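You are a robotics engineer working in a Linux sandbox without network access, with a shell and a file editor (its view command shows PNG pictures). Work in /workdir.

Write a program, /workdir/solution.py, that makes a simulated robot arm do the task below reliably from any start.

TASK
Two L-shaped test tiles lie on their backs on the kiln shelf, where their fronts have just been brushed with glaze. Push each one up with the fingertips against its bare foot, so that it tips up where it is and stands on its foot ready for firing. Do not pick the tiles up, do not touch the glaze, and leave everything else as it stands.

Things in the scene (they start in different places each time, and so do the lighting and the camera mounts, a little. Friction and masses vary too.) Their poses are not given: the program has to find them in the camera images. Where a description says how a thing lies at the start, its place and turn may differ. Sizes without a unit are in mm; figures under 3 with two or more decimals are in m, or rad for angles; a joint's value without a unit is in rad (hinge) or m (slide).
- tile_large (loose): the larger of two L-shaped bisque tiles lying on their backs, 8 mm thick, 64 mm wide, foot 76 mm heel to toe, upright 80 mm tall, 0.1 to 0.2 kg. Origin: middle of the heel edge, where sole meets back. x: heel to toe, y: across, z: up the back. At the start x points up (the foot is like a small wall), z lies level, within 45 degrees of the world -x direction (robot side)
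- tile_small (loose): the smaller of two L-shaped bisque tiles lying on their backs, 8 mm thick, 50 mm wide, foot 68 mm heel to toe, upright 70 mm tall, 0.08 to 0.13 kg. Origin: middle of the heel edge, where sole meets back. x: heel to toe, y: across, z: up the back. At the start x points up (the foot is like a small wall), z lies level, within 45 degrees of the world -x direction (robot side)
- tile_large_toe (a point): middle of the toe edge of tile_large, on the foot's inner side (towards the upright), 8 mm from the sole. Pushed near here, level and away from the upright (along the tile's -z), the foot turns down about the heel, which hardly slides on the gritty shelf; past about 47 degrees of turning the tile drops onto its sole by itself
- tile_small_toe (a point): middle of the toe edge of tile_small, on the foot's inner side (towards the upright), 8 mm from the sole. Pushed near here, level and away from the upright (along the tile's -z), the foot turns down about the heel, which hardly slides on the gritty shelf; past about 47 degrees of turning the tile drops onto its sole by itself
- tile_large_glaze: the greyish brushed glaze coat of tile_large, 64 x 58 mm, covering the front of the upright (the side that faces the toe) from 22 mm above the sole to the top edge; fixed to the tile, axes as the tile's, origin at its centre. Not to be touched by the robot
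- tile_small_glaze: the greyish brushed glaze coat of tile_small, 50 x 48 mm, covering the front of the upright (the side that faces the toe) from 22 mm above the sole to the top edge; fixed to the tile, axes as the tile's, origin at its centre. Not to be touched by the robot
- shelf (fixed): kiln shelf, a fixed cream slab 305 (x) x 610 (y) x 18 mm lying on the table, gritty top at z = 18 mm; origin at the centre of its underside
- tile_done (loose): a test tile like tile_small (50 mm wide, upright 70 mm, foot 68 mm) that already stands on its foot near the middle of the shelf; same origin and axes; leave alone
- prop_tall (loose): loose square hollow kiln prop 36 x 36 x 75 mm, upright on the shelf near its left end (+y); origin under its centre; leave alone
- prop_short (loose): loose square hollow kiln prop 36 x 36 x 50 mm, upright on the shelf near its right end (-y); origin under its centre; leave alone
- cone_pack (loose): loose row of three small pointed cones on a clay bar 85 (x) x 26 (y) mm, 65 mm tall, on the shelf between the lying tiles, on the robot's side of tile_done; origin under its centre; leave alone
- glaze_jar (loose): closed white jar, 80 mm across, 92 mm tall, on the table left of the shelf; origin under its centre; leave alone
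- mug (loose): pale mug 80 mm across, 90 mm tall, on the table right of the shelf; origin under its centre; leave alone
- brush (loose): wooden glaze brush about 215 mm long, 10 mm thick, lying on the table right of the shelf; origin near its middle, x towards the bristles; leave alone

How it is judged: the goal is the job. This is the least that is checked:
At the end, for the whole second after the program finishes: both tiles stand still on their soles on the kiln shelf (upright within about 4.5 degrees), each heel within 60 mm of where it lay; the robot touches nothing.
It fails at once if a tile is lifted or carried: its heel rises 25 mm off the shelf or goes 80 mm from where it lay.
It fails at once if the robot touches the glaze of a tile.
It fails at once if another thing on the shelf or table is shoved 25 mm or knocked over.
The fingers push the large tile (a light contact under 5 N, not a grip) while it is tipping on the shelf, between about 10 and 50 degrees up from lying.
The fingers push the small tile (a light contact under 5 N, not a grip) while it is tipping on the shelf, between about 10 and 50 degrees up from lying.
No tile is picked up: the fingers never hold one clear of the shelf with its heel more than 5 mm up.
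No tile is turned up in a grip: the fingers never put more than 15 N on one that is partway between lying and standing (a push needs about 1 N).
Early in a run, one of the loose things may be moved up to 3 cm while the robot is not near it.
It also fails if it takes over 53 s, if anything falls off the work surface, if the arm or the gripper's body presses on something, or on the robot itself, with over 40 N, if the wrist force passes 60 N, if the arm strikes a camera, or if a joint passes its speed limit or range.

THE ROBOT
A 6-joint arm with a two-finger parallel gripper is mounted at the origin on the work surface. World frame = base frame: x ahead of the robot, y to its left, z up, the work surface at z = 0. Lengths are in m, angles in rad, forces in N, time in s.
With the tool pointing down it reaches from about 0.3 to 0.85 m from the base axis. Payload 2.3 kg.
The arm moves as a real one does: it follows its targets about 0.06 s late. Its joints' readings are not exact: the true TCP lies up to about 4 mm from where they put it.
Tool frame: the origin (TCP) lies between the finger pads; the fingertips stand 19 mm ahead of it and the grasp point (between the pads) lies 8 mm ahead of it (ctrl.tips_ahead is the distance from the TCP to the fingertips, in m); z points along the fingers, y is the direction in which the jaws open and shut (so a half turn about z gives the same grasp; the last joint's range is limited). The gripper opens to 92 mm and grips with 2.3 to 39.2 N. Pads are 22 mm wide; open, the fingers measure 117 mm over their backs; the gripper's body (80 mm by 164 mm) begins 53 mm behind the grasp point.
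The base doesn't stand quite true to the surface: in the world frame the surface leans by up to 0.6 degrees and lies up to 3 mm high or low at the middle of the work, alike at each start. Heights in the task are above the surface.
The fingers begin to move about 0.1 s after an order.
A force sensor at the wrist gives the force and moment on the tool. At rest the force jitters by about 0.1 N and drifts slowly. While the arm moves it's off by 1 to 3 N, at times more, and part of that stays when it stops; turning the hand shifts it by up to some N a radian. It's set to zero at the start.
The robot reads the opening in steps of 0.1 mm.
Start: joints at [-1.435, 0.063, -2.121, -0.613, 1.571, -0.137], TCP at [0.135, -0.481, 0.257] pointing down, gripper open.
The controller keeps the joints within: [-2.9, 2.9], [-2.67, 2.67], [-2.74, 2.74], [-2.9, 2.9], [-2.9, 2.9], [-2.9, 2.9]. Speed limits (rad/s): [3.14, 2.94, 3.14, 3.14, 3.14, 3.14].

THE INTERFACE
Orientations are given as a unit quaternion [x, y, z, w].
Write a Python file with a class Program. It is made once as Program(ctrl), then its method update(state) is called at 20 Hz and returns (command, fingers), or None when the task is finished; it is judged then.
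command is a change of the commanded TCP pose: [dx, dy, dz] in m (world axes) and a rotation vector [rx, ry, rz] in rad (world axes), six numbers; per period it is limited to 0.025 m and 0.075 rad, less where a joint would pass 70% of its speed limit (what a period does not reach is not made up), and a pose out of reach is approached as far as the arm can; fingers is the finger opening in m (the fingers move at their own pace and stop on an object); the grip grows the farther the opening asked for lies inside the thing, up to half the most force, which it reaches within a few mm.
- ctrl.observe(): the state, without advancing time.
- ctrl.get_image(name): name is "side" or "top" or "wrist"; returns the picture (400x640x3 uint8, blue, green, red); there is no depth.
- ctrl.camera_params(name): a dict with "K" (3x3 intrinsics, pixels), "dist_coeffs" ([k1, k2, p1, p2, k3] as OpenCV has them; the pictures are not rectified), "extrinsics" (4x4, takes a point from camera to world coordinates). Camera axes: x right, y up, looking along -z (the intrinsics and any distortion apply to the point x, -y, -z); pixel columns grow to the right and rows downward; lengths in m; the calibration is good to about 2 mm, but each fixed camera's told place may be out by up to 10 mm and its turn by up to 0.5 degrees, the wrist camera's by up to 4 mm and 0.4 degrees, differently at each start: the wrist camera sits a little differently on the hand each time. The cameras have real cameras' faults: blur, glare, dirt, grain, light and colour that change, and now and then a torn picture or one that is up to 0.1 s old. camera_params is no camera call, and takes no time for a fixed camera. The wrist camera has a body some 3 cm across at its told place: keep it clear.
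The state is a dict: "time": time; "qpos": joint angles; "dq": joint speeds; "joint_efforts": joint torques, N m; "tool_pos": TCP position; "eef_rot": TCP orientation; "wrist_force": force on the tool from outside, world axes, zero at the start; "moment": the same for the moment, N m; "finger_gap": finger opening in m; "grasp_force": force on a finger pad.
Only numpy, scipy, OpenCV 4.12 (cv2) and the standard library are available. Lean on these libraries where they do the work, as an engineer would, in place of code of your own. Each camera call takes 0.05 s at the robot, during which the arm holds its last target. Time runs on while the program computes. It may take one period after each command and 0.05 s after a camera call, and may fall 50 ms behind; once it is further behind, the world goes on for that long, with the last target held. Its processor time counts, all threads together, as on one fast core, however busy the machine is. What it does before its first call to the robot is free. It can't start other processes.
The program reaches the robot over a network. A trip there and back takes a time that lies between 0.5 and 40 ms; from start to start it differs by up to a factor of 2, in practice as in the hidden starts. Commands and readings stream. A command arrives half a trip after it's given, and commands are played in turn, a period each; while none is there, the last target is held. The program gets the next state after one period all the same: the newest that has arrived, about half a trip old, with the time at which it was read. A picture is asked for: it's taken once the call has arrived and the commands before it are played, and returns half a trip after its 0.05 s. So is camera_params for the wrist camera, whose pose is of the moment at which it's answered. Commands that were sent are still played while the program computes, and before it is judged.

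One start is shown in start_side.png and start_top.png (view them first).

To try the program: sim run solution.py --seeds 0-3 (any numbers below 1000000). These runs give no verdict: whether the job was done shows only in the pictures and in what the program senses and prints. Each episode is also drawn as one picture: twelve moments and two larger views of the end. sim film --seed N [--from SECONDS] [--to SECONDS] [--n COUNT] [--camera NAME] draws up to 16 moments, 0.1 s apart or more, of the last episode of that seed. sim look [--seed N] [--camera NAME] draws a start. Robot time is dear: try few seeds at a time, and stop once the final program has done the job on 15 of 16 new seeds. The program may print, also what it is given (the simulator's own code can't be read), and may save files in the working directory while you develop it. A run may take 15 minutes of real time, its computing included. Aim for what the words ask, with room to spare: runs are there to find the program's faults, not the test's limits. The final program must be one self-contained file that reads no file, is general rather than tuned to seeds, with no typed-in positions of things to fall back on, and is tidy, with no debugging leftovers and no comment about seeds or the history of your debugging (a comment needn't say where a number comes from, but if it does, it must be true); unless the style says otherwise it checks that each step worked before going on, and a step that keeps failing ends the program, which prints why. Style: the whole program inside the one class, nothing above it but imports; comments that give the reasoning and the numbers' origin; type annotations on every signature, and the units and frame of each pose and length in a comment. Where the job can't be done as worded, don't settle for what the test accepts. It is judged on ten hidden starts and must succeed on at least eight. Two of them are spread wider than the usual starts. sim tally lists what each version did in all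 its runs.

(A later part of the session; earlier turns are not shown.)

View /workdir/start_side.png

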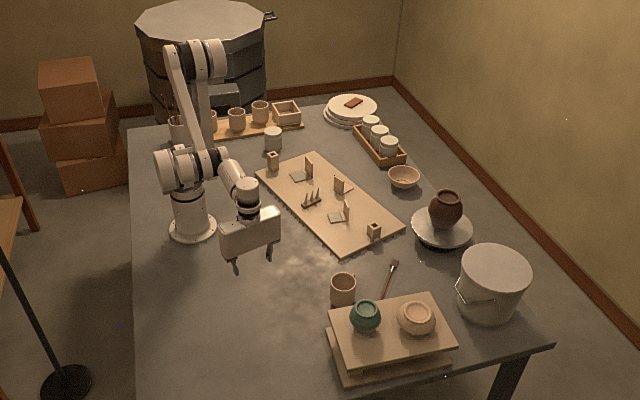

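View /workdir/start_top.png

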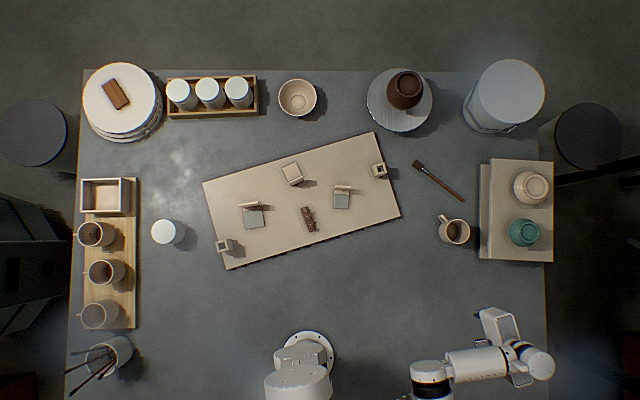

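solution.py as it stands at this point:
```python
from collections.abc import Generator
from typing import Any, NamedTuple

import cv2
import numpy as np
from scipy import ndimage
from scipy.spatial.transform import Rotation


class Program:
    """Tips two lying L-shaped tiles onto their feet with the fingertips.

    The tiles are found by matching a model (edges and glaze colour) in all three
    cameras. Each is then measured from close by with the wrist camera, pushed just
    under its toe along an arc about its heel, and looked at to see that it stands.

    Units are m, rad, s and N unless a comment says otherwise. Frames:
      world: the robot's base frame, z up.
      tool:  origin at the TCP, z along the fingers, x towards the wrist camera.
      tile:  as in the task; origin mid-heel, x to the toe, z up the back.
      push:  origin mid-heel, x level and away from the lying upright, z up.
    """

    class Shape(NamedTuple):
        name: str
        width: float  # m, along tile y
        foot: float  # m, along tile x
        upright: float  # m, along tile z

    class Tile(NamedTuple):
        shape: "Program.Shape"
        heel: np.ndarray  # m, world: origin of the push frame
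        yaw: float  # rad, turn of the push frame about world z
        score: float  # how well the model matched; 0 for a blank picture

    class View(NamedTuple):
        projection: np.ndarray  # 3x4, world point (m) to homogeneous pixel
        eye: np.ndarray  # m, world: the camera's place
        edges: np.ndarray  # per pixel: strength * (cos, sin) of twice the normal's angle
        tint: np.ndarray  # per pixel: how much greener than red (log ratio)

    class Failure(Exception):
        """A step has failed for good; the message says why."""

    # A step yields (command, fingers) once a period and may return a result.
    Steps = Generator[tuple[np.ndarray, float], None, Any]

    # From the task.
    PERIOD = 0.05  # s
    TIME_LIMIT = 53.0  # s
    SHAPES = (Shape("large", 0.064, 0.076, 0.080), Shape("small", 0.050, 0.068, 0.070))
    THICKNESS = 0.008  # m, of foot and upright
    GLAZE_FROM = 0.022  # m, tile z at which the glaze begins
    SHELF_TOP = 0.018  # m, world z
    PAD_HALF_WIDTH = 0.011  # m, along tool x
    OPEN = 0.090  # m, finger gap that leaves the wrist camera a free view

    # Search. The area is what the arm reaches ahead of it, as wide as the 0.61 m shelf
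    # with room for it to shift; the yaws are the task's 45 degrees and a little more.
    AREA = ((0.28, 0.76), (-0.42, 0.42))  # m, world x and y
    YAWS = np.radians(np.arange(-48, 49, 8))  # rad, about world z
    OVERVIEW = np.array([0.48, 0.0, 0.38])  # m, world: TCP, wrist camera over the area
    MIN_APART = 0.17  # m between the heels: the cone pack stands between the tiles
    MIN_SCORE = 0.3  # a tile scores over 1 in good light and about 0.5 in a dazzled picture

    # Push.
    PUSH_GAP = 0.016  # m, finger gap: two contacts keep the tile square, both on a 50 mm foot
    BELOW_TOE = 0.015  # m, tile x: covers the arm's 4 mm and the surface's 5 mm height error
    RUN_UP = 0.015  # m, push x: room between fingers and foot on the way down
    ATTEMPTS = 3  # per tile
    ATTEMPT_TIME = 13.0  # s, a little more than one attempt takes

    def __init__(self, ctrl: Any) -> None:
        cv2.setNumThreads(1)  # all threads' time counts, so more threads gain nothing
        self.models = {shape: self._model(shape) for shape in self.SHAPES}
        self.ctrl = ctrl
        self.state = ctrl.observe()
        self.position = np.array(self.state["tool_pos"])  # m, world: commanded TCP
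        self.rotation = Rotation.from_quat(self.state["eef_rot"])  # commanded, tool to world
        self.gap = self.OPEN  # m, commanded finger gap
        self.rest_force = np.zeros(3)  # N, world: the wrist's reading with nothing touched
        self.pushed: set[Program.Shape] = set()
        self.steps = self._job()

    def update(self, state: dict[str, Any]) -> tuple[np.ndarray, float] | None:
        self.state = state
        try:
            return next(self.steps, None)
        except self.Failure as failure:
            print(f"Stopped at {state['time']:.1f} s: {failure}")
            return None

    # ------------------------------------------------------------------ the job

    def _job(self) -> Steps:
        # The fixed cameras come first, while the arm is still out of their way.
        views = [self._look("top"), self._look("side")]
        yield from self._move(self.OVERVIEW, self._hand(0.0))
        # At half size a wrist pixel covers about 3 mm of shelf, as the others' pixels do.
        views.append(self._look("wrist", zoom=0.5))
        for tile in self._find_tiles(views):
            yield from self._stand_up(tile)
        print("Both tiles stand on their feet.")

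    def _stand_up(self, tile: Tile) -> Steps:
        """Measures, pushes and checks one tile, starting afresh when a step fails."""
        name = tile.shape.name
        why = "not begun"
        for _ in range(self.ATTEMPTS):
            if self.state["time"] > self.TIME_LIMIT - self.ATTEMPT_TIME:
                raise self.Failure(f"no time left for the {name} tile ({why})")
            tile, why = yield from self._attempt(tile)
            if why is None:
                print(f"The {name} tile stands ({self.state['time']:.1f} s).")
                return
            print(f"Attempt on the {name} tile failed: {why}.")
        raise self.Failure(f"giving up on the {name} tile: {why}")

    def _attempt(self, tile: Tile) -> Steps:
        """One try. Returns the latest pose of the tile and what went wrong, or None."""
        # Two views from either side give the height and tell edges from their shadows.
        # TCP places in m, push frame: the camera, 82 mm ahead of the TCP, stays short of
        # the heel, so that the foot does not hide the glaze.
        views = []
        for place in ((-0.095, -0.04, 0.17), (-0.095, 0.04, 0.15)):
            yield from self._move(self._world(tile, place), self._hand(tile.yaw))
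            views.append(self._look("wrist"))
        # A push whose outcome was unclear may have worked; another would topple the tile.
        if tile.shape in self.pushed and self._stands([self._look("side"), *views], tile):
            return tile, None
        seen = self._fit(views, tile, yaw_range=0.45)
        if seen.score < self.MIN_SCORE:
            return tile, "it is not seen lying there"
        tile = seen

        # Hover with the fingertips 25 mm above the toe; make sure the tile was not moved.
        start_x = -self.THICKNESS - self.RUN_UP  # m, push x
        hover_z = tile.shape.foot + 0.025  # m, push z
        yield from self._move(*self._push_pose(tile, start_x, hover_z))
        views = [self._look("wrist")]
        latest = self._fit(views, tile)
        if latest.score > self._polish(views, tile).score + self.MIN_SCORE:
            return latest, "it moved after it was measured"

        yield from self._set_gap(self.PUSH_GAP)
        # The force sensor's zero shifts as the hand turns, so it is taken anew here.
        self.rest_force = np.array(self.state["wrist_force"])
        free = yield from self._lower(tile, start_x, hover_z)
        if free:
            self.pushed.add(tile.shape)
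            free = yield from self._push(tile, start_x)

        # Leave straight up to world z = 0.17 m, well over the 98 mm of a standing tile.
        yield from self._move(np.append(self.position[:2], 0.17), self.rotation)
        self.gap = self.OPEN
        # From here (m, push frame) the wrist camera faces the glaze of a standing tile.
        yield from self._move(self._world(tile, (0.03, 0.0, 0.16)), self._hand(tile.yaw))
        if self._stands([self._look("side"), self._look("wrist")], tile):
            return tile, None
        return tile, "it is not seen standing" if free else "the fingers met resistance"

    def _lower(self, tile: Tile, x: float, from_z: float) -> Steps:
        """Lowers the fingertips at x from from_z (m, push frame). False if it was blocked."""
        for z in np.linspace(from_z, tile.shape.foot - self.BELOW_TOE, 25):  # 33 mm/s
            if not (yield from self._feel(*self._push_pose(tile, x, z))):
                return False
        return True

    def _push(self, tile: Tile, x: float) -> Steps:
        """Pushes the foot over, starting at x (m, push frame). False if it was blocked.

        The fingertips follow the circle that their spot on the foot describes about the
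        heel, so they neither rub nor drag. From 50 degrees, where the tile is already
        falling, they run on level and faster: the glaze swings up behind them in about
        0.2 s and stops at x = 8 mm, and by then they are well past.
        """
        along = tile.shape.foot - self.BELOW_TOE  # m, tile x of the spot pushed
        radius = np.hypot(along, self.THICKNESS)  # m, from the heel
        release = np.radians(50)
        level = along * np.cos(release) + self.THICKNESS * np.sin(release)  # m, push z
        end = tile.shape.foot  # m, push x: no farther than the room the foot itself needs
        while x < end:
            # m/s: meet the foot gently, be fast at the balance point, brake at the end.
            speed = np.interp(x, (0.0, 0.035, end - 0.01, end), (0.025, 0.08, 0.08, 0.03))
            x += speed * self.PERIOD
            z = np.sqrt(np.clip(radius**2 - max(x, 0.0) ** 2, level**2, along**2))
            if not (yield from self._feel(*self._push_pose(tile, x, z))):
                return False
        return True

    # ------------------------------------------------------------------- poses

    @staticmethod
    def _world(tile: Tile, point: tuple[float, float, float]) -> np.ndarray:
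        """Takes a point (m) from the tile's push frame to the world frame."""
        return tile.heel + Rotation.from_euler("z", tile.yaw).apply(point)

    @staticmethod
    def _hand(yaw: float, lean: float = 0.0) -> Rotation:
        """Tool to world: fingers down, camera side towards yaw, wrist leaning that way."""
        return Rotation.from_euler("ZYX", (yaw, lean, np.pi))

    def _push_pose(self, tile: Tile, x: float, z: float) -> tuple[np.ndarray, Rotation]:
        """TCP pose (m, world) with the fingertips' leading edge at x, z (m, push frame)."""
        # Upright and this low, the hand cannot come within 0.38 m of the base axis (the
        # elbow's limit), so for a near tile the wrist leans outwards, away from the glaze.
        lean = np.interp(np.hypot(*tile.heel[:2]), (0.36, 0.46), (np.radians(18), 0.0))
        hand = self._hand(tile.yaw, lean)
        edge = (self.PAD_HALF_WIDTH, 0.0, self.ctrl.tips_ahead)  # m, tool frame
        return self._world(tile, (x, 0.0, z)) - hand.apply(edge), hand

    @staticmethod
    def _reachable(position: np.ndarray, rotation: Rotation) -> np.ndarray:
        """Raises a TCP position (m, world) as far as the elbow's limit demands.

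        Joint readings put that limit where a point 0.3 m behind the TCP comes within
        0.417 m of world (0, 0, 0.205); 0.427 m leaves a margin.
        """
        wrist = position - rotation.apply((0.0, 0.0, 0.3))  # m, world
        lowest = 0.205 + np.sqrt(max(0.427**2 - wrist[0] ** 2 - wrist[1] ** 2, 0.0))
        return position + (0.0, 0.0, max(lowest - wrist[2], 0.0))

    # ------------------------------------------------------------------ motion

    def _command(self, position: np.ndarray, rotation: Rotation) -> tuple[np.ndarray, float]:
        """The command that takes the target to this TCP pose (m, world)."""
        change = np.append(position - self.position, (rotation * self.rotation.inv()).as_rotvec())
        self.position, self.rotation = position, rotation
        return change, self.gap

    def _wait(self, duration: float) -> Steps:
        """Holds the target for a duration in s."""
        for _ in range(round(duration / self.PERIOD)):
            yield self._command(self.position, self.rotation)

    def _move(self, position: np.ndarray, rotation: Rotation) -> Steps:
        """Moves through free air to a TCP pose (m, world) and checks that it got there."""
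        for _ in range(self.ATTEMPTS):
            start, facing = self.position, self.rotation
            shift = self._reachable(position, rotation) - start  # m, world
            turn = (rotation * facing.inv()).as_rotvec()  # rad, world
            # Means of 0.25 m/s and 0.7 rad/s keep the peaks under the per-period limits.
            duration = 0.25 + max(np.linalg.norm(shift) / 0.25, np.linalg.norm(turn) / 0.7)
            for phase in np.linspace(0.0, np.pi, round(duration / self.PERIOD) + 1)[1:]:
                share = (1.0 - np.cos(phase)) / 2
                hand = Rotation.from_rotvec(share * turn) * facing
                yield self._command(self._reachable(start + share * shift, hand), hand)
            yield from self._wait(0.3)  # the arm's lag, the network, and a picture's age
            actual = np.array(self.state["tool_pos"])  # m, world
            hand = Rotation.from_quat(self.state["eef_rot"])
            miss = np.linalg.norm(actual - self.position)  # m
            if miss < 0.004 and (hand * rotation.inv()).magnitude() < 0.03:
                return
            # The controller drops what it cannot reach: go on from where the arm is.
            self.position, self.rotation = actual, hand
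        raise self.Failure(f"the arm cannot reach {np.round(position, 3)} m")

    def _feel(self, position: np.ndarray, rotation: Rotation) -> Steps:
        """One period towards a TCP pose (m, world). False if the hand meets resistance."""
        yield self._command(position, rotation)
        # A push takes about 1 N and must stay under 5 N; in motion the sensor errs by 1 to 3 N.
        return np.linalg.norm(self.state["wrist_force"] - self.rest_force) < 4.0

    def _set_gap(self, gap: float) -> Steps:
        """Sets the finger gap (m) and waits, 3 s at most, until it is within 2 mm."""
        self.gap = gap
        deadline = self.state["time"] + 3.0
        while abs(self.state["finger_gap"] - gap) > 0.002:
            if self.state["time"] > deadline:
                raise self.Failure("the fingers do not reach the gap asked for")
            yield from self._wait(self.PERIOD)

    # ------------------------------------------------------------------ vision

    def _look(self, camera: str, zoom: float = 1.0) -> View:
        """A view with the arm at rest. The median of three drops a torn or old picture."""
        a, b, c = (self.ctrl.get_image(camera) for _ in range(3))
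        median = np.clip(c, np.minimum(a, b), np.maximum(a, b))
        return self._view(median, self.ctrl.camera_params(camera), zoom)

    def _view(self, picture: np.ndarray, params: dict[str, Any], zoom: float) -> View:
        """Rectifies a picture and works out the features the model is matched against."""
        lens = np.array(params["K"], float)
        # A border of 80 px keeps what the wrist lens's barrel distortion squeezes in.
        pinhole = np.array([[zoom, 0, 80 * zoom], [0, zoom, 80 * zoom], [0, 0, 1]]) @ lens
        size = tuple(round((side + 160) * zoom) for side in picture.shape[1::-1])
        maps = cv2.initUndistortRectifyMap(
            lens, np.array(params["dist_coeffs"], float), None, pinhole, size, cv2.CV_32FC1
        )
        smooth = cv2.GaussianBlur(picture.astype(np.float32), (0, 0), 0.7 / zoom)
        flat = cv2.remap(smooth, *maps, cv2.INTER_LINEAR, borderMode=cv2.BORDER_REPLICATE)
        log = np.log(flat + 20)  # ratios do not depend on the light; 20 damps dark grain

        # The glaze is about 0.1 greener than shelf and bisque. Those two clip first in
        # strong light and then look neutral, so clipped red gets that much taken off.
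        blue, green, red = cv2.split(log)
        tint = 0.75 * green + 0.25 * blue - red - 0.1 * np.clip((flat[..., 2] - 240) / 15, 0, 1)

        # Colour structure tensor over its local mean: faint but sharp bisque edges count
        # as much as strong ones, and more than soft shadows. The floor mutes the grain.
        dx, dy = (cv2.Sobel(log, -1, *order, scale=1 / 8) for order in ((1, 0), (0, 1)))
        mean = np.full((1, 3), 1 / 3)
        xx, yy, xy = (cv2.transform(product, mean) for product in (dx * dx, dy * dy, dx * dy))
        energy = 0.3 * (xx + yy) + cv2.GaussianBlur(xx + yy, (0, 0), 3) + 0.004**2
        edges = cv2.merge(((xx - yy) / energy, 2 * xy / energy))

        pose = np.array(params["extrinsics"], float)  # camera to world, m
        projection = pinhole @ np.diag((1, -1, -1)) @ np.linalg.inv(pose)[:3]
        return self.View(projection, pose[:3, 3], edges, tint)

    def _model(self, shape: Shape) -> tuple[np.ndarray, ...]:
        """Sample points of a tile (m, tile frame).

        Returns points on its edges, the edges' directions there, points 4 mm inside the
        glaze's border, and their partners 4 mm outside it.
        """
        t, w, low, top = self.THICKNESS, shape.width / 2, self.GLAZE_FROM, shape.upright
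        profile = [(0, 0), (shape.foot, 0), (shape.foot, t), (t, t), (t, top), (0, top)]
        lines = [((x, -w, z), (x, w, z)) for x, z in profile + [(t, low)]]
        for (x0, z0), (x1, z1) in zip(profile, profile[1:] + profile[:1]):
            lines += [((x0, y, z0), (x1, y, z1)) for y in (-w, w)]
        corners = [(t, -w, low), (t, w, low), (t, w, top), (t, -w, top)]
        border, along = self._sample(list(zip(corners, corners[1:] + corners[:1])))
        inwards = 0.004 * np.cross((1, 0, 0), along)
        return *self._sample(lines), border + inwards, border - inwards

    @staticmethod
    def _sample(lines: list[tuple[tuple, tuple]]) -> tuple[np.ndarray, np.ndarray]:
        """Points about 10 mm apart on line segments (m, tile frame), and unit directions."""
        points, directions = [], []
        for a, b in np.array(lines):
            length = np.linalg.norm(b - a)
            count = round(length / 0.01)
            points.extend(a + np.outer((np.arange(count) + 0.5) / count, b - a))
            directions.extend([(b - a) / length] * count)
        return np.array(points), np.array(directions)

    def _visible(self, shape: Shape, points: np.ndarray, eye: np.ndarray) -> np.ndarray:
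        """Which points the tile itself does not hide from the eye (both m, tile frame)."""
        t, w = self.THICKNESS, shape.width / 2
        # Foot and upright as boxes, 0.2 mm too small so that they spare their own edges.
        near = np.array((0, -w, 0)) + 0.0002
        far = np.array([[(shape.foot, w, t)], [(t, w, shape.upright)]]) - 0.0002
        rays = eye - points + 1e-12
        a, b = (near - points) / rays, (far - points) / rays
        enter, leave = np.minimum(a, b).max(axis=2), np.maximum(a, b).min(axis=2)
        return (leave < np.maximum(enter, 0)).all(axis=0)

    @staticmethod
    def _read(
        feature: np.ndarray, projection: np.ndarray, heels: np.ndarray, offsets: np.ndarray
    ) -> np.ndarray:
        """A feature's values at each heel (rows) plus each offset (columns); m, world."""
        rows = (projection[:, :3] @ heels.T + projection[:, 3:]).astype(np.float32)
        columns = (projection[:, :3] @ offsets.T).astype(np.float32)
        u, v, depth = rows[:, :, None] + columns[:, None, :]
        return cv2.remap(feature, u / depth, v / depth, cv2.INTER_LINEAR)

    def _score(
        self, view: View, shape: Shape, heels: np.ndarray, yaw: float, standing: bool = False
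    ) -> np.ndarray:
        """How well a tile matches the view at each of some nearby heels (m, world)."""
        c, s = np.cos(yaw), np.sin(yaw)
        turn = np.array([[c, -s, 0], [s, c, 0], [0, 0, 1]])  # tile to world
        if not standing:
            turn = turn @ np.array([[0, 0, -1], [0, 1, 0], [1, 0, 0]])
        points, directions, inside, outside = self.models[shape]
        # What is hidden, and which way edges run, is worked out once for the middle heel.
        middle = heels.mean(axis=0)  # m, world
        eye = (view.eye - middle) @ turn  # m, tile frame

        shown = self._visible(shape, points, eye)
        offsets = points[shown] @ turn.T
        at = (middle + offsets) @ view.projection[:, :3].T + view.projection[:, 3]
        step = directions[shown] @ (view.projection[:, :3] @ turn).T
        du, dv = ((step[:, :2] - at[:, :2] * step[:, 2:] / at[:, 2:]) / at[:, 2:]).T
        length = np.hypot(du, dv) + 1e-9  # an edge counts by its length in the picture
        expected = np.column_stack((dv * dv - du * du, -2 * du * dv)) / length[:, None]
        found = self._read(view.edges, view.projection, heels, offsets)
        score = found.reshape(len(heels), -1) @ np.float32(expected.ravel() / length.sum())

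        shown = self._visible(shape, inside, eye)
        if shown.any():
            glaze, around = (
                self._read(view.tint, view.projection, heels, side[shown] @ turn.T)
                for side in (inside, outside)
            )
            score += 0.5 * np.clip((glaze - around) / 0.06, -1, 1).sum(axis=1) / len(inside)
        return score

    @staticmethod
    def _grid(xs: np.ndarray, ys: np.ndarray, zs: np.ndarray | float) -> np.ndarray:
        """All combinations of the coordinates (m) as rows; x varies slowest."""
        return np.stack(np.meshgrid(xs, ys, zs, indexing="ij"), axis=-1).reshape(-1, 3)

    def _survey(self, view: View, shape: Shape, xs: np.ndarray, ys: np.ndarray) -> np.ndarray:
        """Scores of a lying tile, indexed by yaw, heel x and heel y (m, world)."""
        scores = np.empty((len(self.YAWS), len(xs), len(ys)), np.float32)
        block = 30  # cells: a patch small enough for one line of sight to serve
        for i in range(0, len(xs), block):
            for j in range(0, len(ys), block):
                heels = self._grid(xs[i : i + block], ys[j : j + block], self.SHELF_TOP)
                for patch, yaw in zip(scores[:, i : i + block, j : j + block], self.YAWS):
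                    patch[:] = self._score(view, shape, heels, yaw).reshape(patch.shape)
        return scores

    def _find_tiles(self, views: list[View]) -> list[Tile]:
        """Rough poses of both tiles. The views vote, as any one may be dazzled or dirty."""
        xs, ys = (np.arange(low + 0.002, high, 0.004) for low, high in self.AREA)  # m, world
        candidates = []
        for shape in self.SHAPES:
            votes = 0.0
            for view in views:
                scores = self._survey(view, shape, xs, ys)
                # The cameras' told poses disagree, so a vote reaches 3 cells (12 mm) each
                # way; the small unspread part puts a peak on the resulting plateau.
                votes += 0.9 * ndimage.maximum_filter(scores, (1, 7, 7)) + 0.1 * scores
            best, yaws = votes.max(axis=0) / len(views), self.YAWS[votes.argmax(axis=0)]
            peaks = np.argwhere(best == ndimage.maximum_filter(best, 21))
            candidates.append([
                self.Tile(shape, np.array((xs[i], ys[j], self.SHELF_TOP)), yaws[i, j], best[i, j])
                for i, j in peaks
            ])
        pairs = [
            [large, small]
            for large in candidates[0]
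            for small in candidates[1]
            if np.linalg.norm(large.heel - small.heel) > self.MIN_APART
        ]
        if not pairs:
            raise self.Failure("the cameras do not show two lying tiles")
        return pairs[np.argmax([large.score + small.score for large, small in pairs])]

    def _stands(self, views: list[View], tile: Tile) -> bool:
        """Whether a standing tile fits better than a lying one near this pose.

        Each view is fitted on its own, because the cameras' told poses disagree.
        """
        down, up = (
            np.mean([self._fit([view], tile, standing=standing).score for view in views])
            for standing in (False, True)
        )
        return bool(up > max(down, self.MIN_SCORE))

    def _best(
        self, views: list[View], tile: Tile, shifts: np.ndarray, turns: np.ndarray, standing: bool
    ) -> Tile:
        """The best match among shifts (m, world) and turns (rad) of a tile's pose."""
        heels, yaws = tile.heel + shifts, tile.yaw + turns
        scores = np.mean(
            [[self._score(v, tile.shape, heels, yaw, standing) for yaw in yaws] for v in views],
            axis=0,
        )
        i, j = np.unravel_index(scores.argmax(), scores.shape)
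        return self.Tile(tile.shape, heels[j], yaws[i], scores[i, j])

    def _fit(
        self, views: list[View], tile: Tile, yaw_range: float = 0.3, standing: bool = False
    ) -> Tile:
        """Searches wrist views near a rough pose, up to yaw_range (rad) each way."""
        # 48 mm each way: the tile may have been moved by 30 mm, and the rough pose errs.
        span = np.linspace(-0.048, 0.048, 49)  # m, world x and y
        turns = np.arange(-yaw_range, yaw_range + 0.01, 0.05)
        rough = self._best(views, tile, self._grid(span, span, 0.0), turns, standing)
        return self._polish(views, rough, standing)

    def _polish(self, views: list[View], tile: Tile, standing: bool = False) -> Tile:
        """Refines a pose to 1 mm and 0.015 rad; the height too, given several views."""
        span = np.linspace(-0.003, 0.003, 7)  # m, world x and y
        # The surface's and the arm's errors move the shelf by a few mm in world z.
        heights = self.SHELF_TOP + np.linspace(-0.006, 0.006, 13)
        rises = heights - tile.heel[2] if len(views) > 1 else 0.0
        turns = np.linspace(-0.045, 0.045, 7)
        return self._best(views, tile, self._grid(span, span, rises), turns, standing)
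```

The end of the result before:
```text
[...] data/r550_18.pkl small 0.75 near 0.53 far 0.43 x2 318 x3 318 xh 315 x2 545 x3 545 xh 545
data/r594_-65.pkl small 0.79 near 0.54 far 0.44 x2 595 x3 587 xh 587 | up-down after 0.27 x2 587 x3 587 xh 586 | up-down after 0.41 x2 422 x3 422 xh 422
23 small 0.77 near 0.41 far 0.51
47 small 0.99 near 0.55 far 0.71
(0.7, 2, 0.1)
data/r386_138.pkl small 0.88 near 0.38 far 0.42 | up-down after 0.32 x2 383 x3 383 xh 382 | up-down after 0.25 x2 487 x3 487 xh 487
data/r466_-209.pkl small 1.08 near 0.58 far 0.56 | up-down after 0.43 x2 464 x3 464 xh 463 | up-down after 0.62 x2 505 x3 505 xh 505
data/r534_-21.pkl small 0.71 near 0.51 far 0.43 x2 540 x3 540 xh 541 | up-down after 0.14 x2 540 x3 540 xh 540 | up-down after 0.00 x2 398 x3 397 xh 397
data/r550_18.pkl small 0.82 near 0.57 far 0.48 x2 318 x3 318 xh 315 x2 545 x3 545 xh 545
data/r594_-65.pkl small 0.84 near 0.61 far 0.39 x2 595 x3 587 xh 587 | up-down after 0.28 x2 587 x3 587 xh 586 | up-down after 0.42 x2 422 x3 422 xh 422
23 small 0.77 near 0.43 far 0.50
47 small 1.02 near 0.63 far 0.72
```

```bash
cd /workdir; python3 - <<'E'
s=open('solution.py').read()
def rep(a,b):
    global s
    assert s.count(a)==1,a
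    s=s.replace(a,b)
rep('''        # A push whose outcome was unclear may have worked; another would topple the tile.
        if tile.shape in self.pushed and self._stands([self._look("side"), *views], tile):
            return tile, None
''','''        if tile.shape in self.pushed:
            # The earlier push may have worked after all, and another would then hit the
            # glaze. So push again only if the tile clearly lies.
            uprightness = self._uprightness([self._look("side"), *views], tile)
            if uprightness > 0:
                return tile, None
            if uprightness > -self.CLEAR_LEAD:
                return tile, "the cameras cannot tell whether it stands"
''')
rep('''        tile = seen

        # Hover with the fingertips 25 mm above the toe; make sure the tile was not moved.
''','''        tile = self._polish(views, seen, find_height=True)

        # Hover with the fingertips 25 mm above the toe. The camera now sees the sole, which
        # settles which edge of the foot is which when the glaze is washed out by glare.
''')
rep('''        views = [self._look("wrist")]
        latest = self._fit(views, tile)
        if latest.score > self._polish(views, tile).score + self.MIN_SCORE:
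            return latest, "it moved after it was measured"
''','''        views.append(self._look("wrist"))
        tile = self._fit(views, tile)
        latest = self._fit(views[-1:], tile)
        if latest.score > self._polish(views[-1:], tile).score + self.CLEAR_LEAD:
            return latest, "it is not where it was measured"
''')
rep('''if self._stands([self._look("side"), self._look("wrist")], tile):''','''if self._uprightness([self._look("side"), self._look("wrist")], tile) > 0:''')
rep('''    def _stands(self, views: list[View], tile: Tile) -> bool:
        """Whether a standing tile fits better than a lying one near this pose.
''','''    def _uprightness(self, views: list[View], tile: Tile) -> float:
        """A standing tile's lead in score, near this pose, over a lying one or none at all.
''')
rep("return bool(up > max(down, self.MIN_SCORE))","return float(up - max(down, self.MIN_SCORE))")
rep("in a dazzled picture\n","in a dazzled picture\n    CLEAR_LEAD = 0.15  # half of that: the lead in score by which one fit clearly beats another\n")
rep("(-0.42, 0.42)","(-0.45, 0.45)")
a=s.index("    def _polish(")
s=s[:a]+'''    def _polish(
        self, views: list[View], tile: Tile, standing: bool = False, find_height: bool = False
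    ) -> Tile:
        """Refines a pose in steps of 1 mm and 0.015 rad. The height needs several views."""
        span = np.linspace(-0.003, 0.003, 7)  # m, world x and y
        # The surface's and the arm's errors move the shelf by a few mm in world z.
        heights = self.SHELF_TOP + np.linspace(-0.005, 0.005, 11)  # m, world z
        rises = heights - tile.heel[2] if find_height else 0.0
        turns = np.linspace(-0.045, 0.045, 7)  # rad, about world z
        return self._best(views, tile, self._grid(span, span, rises), turns, standing)
'''
open('solution.py','w').write(s)
w=open('wrap.txt').read().replace('_stands','_uprightness').replace('standing=False):','standing=False,find_height=False):').replace('_polish(v,t,standing)','_polish(v,t,standing,find_height)').replace("' stands',r,","' up',round(r,2),").replace("if r else ''","if r>0 else ''")
open('wrap.txt','w').write(w)
E
cat solution.py wrap.txt > dbg.py; cat dbg.py - > fault.py <<'E'
B2=Program
class Program(B2):
    skipped=False; lied=False
    def _push(s,t,x):
        if not s.skipped:
            s.skipped=True; print('INJECT: push left out'); return True
        return (yield from super()._push(t,x))
    def _uprightness(s,v,t):
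        r=super()._uprightness(v,t)
        if t.shape.name=='small' and not s.lied:
            s.lied=True; print('INJECT: check says no'); return -1
        return r
E
sim run fault.py --seeds 24
```

```text
seed 24: ran (40.42 s, 3.37 s of it while the program computed)
  peaks (forces smoothed over 0.04 s; joint_speed as a share of its limit): {'wrist_N': 1.09, 'joint_speed': 0.35}
  printed:
    tag 534_-19 ['large [534 -20  18] 0d s=0.69', 'small [398 232  18] 24d s=0.67']
     8.2 n=2 large [550 -17  18] -2d s=0.56
     8.2 n=2 large [550 -17  17] -2d s=0.57
     9.6 n=3 large [541 -17  17] -2d s=0.64
     9.6 n=1 large [541 -17  17] -2d s=0.84
     9.6 n=1 large [541 -17  17] -2d s=0.84
    INJECT: push left out
     up -0.42 [[1.08, 0.56], [0.44, 0.36]] 
    Attempt on the large tile failed: it is not seen standing.
     up -0.44 [[1.09, 0.68, 0.68], [0.44, 0.4, 0.29]] 
     16.6 n=2 large [540 -17  17] -2d s=0.66
     16.6 n=2 large [540 -17  16] -2d s=0.67
     18.2 n=3 large [540 -17  16] -2d s=0.74
     18.2 n=1 large [540 -18  16] -3d s=0.92
     18.2 n=1 large [540 -18  16] -3d s=0.92
     push 20.7-22.9 ok=True maxF=1.07 q3min=-2.28
     up 0.12 [[0.43, 0.59], [0.8, 0.46]] heel shift mm 9
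    The large tile stands (24.5 s).
     28.1 n=2 small [396 237  18] 19d s=0.53
     28.1 n=2 small [397 237  13] 19d s=0.58
     29.3 n=3 small [397 237  13] 19d s=0.63
     29.3 n=1 small [397 236  13] 19d s=0.75
     29.3 n=1 small [397 236  13] 19d s=0.75
     push 31.8-33.9 ok=True maxF=1.01 q3min=-2.53
     up 0.06 [[0.52, 0.63], [0.75, 0.51]] heel shift mm 3
    INJECT: check says no
    Attempt on the small tile failed: it is not seen standing.
     up 0.16 [[0.37, 0.32, 0.27], [0.73, 0.56, 0.15]] heel shift mm 19
    The small tile stands (38.4 s).
    Both tiles stand on their feet.
seed 24 drawn, picture: /workdir/pics/film_12_24.png
1 run
```

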